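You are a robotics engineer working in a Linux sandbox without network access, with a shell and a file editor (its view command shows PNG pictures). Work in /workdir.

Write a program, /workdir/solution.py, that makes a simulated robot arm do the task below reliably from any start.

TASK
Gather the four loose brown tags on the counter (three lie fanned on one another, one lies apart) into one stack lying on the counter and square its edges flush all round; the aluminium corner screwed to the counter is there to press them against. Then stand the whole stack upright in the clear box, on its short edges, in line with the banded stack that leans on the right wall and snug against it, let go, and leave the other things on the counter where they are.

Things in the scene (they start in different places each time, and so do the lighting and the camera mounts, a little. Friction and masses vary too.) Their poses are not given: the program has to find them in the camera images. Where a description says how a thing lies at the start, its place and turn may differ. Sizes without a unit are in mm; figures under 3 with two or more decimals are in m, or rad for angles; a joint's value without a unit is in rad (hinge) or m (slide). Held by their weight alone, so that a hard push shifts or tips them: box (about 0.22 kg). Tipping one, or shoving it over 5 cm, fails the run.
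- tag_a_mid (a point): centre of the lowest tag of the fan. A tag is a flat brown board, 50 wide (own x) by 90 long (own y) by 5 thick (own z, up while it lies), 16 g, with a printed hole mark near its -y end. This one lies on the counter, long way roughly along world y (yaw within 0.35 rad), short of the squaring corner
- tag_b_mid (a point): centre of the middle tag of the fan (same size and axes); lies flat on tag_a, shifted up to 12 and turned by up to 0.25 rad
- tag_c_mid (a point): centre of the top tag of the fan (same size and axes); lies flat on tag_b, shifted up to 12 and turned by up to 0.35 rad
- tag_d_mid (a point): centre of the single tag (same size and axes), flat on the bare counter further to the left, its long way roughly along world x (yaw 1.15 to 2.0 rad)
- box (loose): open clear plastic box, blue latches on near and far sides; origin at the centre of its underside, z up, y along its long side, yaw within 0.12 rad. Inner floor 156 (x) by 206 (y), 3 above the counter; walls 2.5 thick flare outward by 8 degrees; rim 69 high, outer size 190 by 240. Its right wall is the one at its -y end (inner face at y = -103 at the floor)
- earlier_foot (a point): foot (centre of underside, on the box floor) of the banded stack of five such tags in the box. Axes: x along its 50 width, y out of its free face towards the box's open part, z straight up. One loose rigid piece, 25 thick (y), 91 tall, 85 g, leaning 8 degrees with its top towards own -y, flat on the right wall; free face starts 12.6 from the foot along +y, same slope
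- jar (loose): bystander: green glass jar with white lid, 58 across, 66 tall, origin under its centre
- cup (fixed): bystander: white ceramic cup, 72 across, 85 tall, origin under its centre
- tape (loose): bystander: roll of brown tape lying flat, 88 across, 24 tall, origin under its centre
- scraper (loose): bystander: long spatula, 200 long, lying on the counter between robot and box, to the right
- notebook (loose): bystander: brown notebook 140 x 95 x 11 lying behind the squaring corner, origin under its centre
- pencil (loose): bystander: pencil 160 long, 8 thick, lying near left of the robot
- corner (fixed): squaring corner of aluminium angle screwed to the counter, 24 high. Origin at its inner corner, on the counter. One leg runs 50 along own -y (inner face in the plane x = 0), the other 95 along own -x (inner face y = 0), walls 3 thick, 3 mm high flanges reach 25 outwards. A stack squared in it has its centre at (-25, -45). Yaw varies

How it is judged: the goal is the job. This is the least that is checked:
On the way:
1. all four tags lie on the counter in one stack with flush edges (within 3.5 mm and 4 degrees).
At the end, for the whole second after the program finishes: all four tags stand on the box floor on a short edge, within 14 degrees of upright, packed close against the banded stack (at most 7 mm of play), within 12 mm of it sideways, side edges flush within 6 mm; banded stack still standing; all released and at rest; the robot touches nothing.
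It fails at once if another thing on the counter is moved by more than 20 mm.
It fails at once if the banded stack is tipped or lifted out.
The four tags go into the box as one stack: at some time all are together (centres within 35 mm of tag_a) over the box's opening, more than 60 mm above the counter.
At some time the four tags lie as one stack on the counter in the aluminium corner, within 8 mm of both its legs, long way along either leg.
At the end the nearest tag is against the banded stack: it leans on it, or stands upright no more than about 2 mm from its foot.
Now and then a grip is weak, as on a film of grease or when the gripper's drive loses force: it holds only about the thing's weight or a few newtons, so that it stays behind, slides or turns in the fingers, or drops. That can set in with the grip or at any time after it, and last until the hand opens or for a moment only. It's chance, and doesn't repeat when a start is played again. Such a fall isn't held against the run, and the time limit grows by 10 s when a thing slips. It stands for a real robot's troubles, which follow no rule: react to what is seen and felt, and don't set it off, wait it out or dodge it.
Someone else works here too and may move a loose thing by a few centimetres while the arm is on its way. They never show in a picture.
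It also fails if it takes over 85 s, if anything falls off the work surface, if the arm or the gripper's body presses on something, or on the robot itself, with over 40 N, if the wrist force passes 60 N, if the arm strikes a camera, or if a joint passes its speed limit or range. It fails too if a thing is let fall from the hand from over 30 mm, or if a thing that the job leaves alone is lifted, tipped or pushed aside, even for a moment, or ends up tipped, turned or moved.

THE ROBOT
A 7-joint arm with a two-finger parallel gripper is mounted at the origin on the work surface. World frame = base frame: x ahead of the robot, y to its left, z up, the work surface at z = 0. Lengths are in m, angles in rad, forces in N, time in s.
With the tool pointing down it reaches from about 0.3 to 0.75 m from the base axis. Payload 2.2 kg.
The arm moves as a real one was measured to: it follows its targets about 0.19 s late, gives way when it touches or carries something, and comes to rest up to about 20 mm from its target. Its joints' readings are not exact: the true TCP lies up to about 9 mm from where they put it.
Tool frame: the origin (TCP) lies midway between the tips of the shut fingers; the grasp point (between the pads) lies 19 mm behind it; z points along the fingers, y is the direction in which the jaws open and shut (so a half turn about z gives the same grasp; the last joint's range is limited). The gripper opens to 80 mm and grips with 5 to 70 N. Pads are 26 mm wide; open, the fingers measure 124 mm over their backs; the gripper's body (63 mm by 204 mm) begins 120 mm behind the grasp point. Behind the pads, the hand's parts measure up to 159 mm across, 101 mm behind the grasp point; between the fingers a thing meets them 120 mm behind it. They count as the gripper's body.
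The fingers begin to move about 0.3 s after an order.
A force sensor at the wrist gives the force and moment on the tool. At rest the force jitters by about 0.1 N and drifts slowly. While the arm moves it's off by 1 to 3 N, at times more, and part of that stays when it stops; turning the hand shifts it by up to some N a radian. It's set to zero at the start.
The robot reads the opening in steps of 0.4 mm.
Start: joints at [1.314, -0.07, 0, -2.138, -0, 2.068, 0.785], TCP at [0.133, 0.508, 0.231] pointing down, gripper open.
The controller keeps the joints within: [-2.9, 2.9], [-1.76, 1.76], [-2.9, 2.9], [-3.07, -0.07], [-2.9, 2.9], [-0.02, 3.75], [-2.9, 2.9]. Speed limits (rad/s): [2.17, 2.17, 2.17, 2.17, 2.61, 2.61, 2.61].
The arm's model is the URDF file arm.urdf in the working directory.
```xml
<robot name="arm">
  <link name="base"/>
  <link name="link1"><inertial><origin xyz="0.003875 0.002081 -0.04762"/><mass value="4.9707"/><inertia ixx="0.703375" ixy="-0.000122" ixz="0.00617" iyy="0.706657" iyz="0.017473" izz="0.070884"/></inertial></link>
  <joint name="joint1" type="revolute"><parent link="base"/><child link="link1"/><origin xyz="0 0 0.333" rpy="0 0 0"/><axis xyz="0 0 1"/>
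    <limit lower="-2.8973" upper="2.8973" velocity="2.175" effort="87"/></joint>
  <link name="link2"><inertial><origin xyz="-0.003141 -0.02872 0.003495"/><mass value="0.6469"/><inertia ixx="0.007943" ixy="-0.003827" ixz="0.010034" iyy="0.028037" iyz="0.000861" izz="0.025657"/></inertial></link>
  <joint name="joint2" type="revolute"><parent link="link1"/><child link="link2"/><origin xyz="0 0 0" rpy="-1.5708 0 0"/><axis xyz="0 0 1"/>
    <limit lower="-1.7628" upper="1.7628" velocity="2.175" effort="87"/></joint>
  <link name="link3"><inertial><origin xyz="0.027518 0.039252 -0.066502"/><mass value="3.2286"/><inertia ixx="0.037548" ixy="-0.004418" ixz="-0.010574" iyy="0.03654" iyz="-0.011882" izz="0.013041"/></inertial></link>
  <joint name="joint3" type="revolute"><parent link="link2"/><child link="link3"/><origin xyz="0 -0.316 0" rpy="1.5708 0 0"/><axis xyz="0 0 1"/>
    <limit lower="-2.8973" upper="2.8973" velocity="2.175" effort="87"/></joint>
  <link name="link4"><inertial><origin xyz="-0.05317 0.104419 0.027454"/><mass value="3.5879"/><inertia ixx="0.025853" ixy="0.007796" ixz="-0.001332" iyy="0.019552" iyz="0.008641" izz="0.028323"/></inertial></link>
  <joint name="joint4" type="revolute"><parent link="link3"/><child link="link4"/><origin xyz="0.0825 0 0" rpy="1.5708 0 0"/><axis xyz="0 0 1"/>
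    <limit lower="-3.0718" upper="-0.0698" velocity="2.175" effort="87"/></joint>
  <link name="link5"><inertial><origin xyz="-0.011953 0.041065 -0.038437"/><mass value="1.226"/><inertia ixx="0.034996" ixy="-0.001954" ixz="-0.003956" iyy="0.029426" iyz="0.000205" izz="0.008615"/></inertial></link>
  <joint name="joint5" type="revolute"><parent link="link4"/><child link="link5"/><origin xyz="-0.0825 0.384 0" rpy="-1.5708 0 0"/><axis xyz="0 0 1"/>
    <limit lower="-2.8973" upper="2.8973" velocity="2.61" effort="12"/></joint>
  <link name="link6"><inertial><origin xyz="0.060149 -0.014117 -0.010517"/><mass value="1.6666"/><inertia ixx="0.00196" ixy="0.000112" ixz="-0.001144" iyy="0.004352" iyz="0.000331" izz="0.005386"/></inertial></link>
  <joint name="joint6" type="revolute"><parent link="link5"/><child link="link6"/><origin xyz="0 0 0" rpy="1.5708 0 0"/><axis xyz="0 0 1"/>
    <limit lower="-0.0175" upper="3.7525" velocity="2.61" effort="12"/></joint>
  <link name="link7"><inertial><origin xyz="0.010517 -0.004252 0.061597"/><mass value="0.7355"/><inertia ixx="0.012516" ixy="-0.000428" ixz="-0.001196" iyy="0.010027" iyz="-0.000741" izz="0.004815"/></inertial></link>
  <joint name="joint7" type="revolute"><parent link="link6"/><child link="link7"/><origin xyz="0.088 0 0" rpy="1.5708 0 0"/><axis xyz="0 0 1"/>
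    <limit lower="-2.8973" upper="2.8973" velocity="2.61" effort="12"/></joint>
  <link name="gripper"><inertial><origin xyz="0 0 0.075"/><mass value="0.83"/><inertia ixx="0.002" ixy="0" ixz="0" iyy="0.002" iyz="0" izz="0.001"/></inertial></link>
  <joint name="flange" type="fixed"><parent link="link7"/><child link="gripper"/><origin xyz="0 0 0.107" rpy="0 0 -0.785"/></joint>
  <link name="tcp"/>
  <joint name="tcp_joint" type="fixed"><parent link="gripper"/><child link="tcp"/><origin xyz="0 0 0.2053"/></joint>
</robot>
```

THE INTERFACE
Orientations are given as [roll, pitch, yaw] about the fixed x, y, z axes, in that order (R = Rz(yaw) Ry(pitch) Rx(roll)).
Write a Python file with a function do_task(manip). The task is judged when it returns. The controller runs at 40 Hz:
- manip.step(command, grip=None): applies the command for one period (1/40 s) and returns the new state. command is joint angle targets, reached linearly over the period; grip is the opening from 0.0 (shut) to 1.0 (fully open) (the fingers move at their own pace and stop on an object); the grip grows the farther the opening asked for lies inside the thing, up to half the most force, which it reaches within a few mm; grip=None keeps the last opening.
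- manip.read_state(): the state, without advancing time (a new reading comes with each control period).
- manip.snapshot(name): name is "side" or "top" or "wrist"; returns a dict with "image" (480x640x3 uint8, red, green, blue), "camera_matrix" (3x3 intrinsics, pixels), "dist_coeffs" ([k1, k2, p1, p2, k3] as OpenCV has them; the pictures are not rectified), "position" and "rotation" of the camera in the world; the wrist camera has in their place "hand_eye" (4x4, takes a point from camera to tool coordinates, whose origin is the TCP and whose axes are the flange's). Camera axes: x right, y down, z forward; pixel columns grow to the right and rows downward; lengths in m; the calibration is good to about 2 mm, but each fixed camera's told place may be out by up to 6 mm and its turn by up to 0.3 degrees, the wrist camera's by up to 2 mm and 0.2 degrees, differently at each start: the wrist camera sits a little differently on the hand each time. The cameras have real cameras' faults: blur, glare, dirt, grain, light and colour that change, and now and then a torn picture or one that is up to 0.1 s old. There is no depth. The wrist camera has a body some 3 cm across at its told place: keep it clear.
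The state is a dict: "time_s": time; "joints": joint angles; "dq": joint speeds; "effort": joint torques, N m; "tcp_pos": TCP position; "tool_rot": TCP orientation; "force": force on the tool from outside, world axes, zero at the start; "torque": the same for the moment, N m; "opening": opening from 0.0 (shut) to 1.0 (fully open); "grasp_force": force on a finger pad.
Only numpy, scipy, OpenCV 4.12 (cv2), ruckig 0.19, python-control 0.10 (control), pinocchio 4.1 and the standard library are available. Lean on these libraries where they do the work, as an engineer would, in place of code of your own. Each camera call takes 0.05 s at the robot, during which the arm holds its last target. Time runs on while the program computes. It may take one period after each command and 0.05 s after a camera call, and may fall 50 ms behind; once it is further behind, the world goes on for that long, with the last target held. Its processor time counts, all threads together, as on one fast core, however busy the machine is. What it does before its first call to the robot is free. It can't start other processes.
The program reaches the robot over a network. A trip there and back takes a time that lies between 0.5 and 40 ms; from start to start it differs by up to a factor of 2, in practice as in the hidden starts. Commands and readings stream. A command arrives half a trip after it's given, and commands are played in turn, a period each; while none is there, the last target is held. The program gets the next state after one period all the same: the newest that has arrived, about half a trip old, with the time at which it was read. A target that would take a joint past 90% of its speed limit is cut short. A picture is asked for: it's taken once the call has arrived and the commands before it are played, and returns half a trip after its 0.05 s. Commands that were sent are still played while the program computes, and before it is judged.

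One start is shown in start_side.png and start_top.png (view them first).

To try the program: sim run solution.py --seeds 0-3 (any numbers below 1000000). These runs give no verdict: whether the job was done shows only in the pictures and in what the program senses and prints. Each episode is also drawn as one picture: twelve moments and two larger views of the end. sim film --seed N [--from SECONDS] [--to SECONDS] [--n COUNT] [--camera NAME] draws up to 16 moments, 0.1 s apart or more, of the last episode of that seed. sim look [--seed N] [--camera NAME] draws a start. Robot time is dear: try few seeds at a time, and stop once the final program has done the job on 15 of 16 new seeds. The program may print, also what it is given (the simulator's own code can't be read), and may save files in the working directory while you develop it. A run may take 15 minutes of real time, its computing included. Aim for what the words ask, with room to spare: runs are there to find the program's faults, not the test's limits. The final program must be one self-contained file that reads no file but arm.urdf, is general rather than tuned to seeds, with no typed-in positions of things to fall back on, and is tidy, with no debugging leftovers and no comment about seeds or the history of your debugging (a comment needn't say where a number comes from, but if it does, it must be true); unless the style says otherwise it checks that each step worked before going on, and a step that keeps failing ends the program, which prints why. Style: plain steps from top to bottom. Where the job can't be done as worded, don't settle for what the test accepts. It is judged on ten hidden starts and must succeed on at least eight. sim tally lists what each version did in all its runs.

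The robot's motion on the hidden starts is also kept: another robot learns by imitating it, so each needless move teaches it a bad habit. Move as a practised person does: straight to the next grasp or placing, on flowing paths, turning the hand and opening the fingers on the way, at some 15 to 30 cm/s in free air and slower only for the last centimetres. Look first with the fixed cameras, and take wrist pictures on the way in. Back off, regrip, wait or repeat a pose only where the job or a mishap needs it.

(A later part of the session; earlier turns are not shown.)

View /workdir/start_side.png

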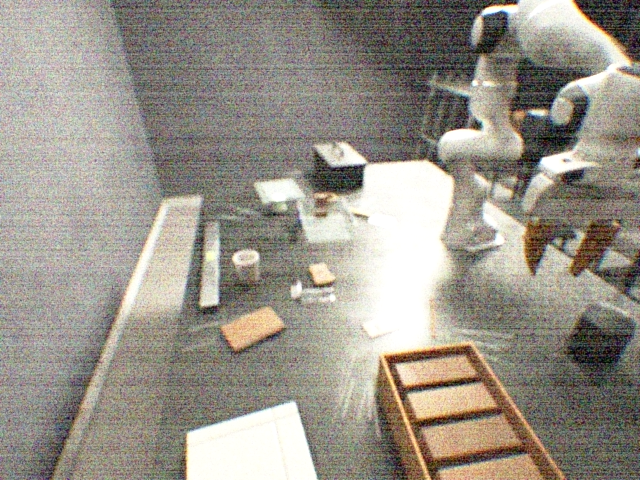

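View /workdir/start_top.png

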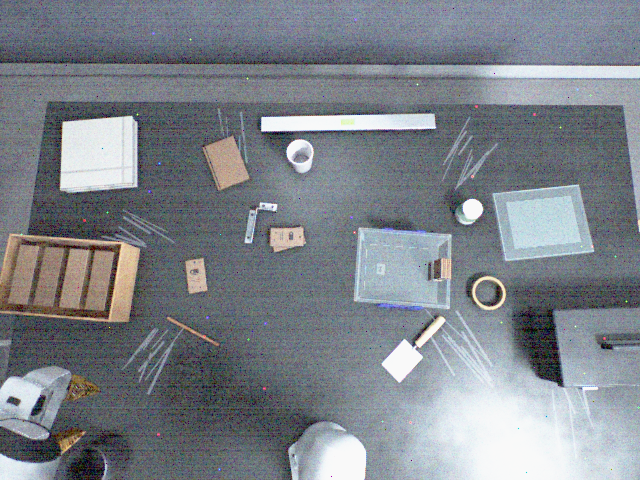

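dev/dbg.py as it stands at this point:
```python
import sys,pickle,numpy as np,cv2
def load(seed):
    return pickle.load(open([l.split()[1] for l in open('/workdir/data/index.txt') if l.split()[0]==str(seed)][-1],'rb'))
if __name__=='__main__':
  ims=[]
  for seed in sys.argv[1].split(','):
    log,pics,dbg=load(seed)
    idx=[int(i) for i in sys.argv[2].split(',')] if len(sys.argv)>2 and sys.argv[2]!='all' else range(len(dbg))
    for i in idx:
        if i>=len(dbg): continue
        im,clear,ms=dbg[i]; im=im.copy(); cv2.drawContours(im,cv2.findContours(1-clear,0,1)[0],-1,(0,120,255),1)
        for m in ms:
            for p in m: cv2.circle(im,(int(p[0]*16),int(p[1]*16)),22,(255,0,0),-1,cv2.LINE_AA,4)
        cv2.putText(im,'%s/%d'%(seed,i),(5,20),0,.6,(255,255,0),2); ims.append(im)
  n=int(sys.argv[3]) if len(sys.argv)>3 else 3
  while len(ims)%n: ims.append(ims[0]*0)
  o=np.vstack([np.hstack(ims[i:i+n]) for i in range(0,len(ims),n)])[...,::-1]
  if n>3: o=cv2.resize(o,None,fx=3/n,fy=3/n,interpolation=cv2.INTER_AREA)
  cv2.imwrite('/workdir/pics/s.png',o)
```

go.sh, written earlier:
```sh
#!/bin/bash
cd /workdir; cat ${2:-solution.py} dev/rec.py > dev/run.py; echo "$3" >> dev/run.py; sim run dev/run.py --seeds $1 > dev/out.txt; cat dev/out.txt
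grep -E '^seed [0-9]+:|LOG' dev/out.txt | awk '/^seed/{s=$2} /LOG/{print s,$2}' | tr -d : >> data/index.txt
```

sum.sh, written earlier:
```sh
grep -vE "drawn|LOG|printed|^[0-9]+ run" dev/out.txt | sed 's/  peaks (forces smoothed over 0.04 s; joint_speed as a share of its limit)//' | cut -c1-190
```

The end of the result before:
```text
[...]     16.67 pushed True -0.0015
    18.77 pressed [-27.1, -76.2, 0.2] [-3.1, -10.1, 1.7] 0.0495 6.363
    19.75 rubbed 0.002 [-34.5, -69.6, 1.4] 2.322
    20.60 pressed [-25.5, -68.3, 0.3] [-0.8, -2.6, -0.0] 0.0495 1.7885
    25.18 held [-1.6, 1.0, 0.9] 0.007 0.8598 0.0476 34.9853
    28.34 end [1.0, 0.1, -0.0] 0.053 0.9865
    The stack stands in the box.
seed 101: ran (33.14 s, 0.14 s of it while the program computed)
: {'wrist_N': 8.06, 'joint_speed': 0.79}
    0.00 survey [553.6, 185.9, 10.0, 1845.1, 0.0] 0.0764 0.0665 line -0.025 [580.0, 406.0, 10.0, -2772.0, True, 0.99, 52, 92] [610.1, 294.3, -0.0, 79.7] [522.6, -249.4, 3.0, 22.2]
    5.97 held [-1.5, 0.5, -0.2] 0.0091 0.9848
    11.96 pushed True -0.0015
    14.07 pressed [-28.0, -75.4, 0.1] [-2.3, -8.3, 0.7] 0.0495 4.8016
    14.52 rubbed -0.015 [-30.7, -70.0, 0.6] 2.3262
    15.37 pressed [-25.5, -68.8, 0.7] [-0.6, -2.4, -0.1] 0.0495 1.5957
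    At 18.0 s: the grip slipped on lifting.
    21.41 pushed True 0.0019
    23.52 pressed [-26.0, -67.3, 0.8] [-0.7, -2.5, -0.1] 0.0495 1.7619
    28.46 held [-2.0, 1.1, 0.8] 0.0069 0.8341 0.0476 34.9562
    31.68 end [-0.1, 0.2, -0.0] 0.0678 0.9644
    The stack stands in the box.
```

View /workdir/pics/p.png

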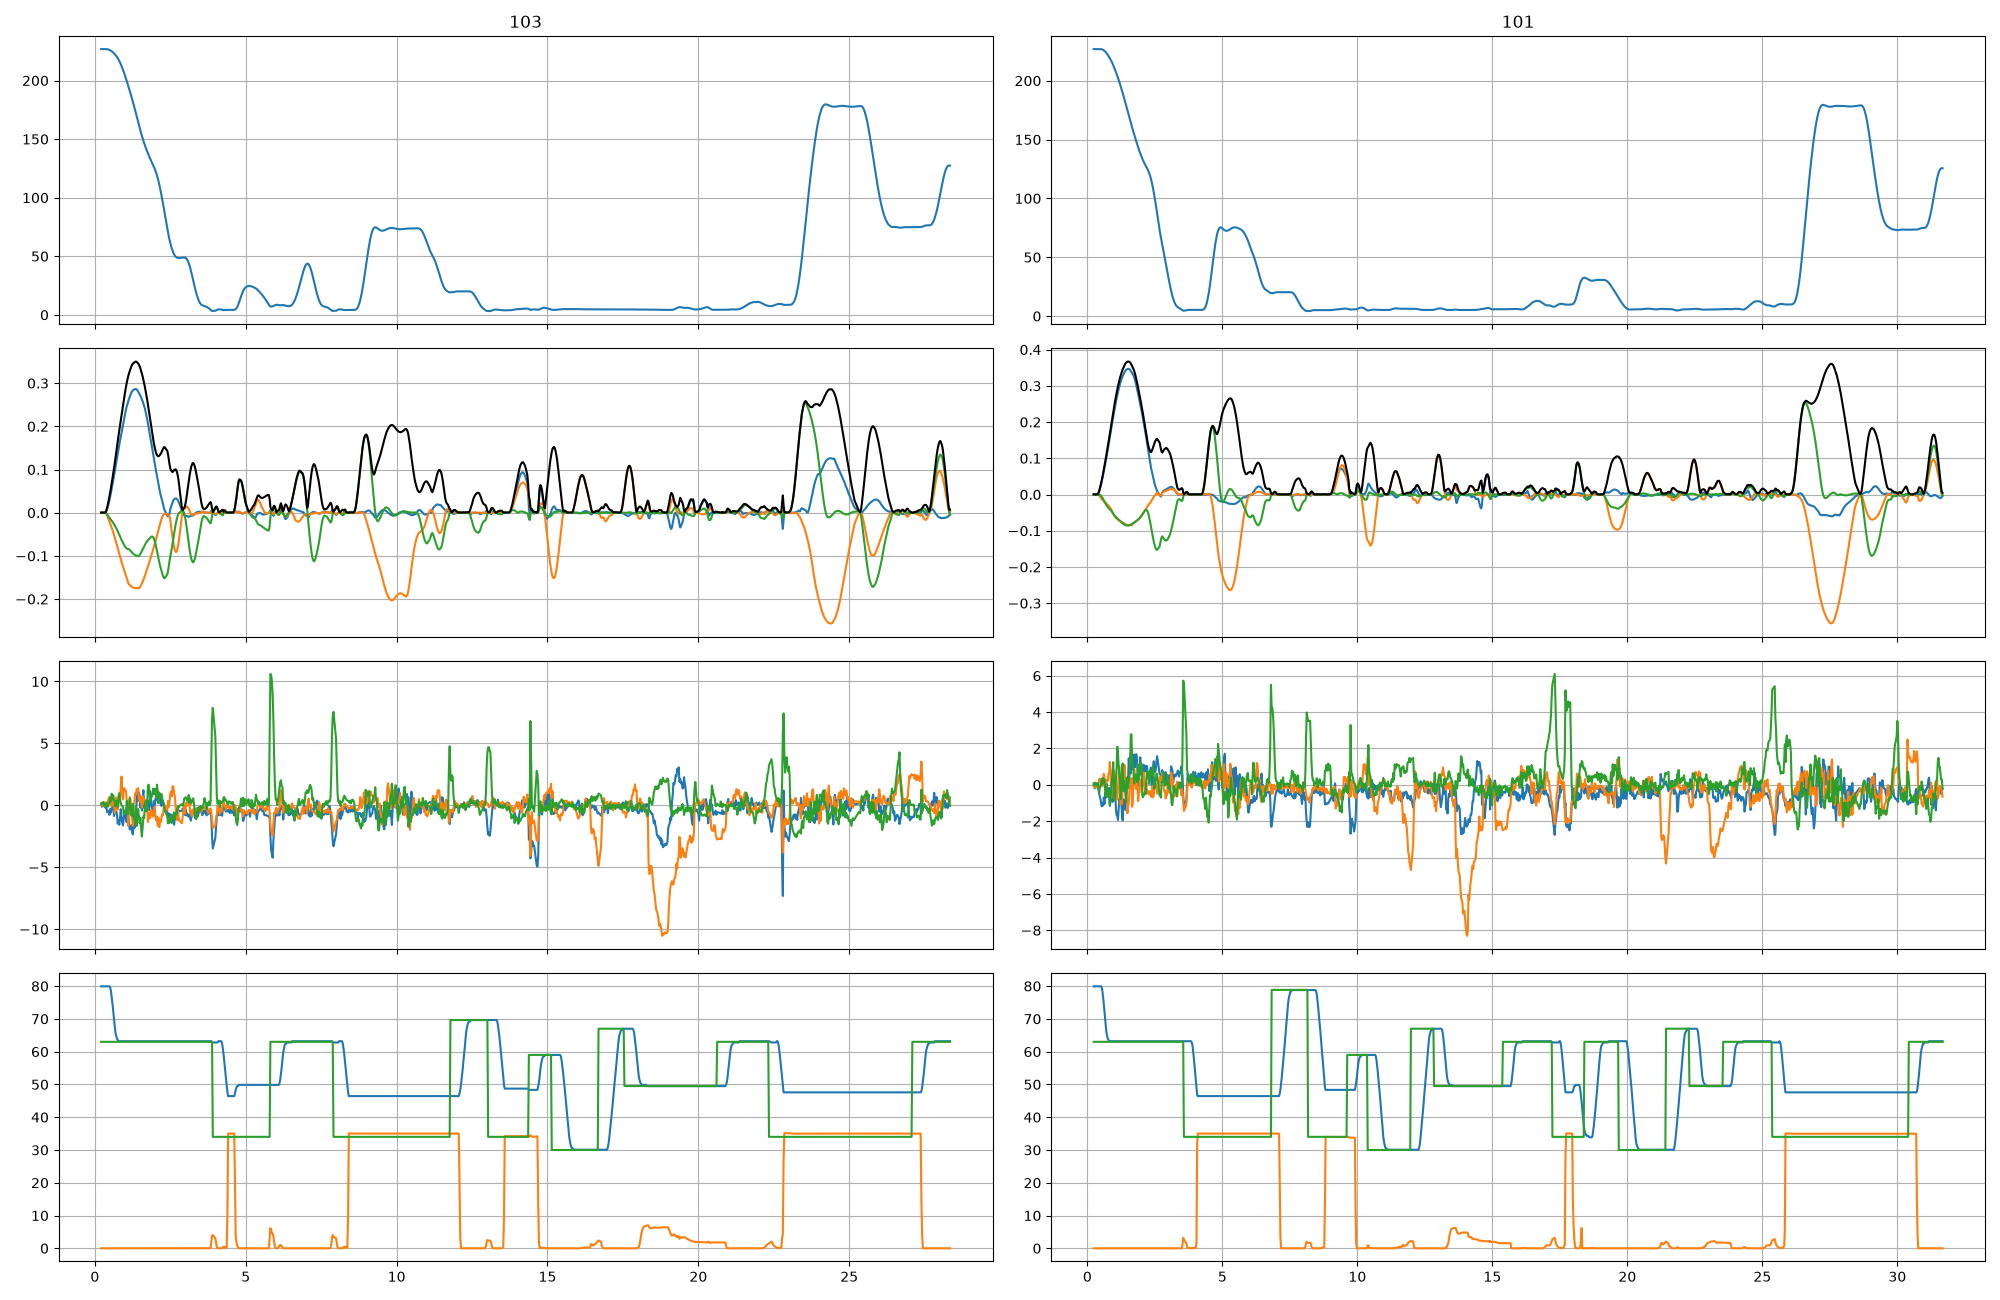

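```bash
cd /workdir && python3 dev/dbg.py 103 4,5,6 3; cp pics/s.png pics/a.png
F='seed|: \{|pushed|At |end|stands|Trace|Error|put back|survey|Gave|File|held|gripped'
dev/go.sh 100 dev/main.py "_EMU=('stack',1.55,0.3,49.85)" >/dev/null; bash dev/sum.sh | grep -E "$F"; grep drawn dev/out.txt; dev/go.sh 105 dev/main.py "_EMU=('stack',1.55,0.4,52)" >/dev/null; bash dev/sum.sh | grep -E "$F"; grep drawn dev/out.txt
```

View /workdir/pics/a.png

```text
seed 100: stopped at 105.01 s: out of time (105.01 s, 0.89 s of it while the program computed)
: {'wrist_N': 16.62, 'joint_speed': 0.81}
    0.00 survey [452.4, 221.9, 10.0, 1769.7, 0.0] 0.0797 0.0857 line -0.025 [516.0, 407.0, 10.0, 3037.0, True, 0.99, 51, 91] [513.0, 328.8, -0.0, 121.4] [588.9, -240.5, 3.0, -110.5]
    3.92 gripped [512.1, 424.8, 5.2, -83.3, -0.2] vis 0.0045 1 0.0464 34.9994 [452.6, 222.0, 10.0, 1789.9, 0.0]
    At 4.0 s: the grip slipped on lifting.
    7.14 gripped [512.0, 425.2, 4.8, -84.6, -0.1] vis 0.0057 1 0.0426 35.0875 [452.9, 222.2, 10.0, 1794.9, 0.0]
    9.32 held [-0.9, 0.5, 0.1] 0.0023 0.9642
    15.73 pushed True 0.0032
    20.24 gripped 0.0468 35.1912
    At 22.0 s: the fingers lost what they held.
    26.33 survey [449.2, 232.4, -0.0, 1692.2, 0.0] 0.063 0.068 line -0.025 [473.0, -28.0, 10.0, -2575.0, False, 0.88, 81, 185] [542.0, -3.0, 10.0, -1678.0, False, 0.97, 81, 185] [513.0, 328.
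    34.80 gripped [471.0, -28.1, 3.3, 586.0, 0.5] vis 0.0053 1 0.0426 35.1204 [449.2, 232.4, -0.0, 1692.2, 0.0]
    37.05 held [-0.6, 0.9, 1.5] -0.0017 0.9745
    41.98 survey [449.0, 229.2, 10.0, 1701.8, 0.0] 0.0685 0.0626 line -0.025 [518.0, -8.0, 10.0, -1409.0, False, 0.99, 91, 136] [581.0, 6.0, 10.0, -1598.0, False, 0.92, 91, 136] [513.0, 328.
    At 49.3 s: the tag is not seen under the hand.
    53.23 survey [449.0, 228.8, 10.0, 1691.2, 0.0] 0.069 0.0636 line -0.025 [508.0, -10.0, 10.0, -1426.0, False, 0.99, 89, 150] [582.0, 6.0, 10.0, -1582.0, False, 0.92, 89, 150] [513.0, 328.
    58.38 gripped [590.1, -1.4, 9.5, 1564.1, -0.7] vis 0.0032 1 0.0422 35.0486 [449.9, 228.5, 10.0, 1691.6, 0.0]
    60.66 held [1.1, 0.8, 1.0] -0.0004 0.979
    65.47 survey [449.5, 227.2, 10.0, 1694.8, 0.0] 0.0703 0.0648 line -0.025 [508.0, -10.0, 10.0, -1424.0, False, 0.99, 76, 151] [587.0, -6.0, 10.0, -467.0, False, 0.99, 76, 151] [513.0, 328
    74.83 gripped [634.5, 47.4, 4.5, 2693.1, 0.5] vis 0.006 1 0.0426 35.0742 [449.6, 227.6, 10.0, 1689.1, 0.0]
    At 75.0 s: the grip slipped on lifting.
    At 77.8 s: the hand ran into something.
    82.48 survey [450.1, 227.5, 10.0, 1680.9, 0.0] 0.0718 0.0646 line -0.025 [508.0, -10.0, 10.0, 1717.0, True, 0.99, 53, 92] [610.0, 45.0, 10.0, 2652.0, True, 0.99, 51, 91] [513.0, 328.8, -
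    87.49 gripped [520.5, -16.7, 3.8, 1742.5, -0.5] vis 0.0049 1 0.0422 35.0712 [448.1, 226.6, 10.0, 1646.2, 0.0]
    89.72 held [0.7, 0.7, 1.8] 0.0007 0.9774
    95.78 gripped [609.5, 60.1, 4.4, -466.0, 0.2] vis 0.0043 1 0.0426 35.0832 [446.5, 230.6, 10.0, 1634.6, 0.0]
    98.51 held [-1.1, 0.5, 1.0] 0.0049 0.9799
    104.45 pushed True 0.0027
seed 100 drawn, picture: /workdir/pics/film_102_100.png
seed 105: ran (33.98 s, 0.07 s of it while the program computed)
: {'wrist_N': 9.59, 'joint_speed': 0.69}; upsets: ['tag_d was moved 29 mm at 1.4 s']
    0.00 survey [557.6, 44.9, 10.0, 1542.3, 0.0] 0.0734 0.0699 line -0.025 [428.0, 332.0, 10.0, -2791.0, True, 0.99, 52, 92] [622.3, 153.3, -0.0, 19.4] [589.2, -219.3, 3.0, -3.9]
    4.41 gripped [438.3, 342.2, 4.0, 380.5, -0.2] vis 0.0076 1 0.0464 35.0737 [558.0, 44.7, 10.0, 1524.5, 0.0]
    6.51 held [-0.7, -1.0, 1.1] 0.0103 0.9684
    12.22 pushed True -0.0034
    18.45 gripped 0.0476 35.1753
    At 18.6 s: the grip slipped on lifting.
    19.68 put back 0.0021 0.0464 35.001
    22.40 pushed True 0.0015
    26.98 gripped 0.0468 35.2809
    29.27 held [0.5, 1.5, -2.2] 0.0057 0.9896 0.0468 34.9962
    32.57 end [1.0, 0.6, 0.0] 0.0413 0.9983
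    The stack stands in the box.
seed 105 drawn, picture: /workdir/pics/film_103_105.png
```

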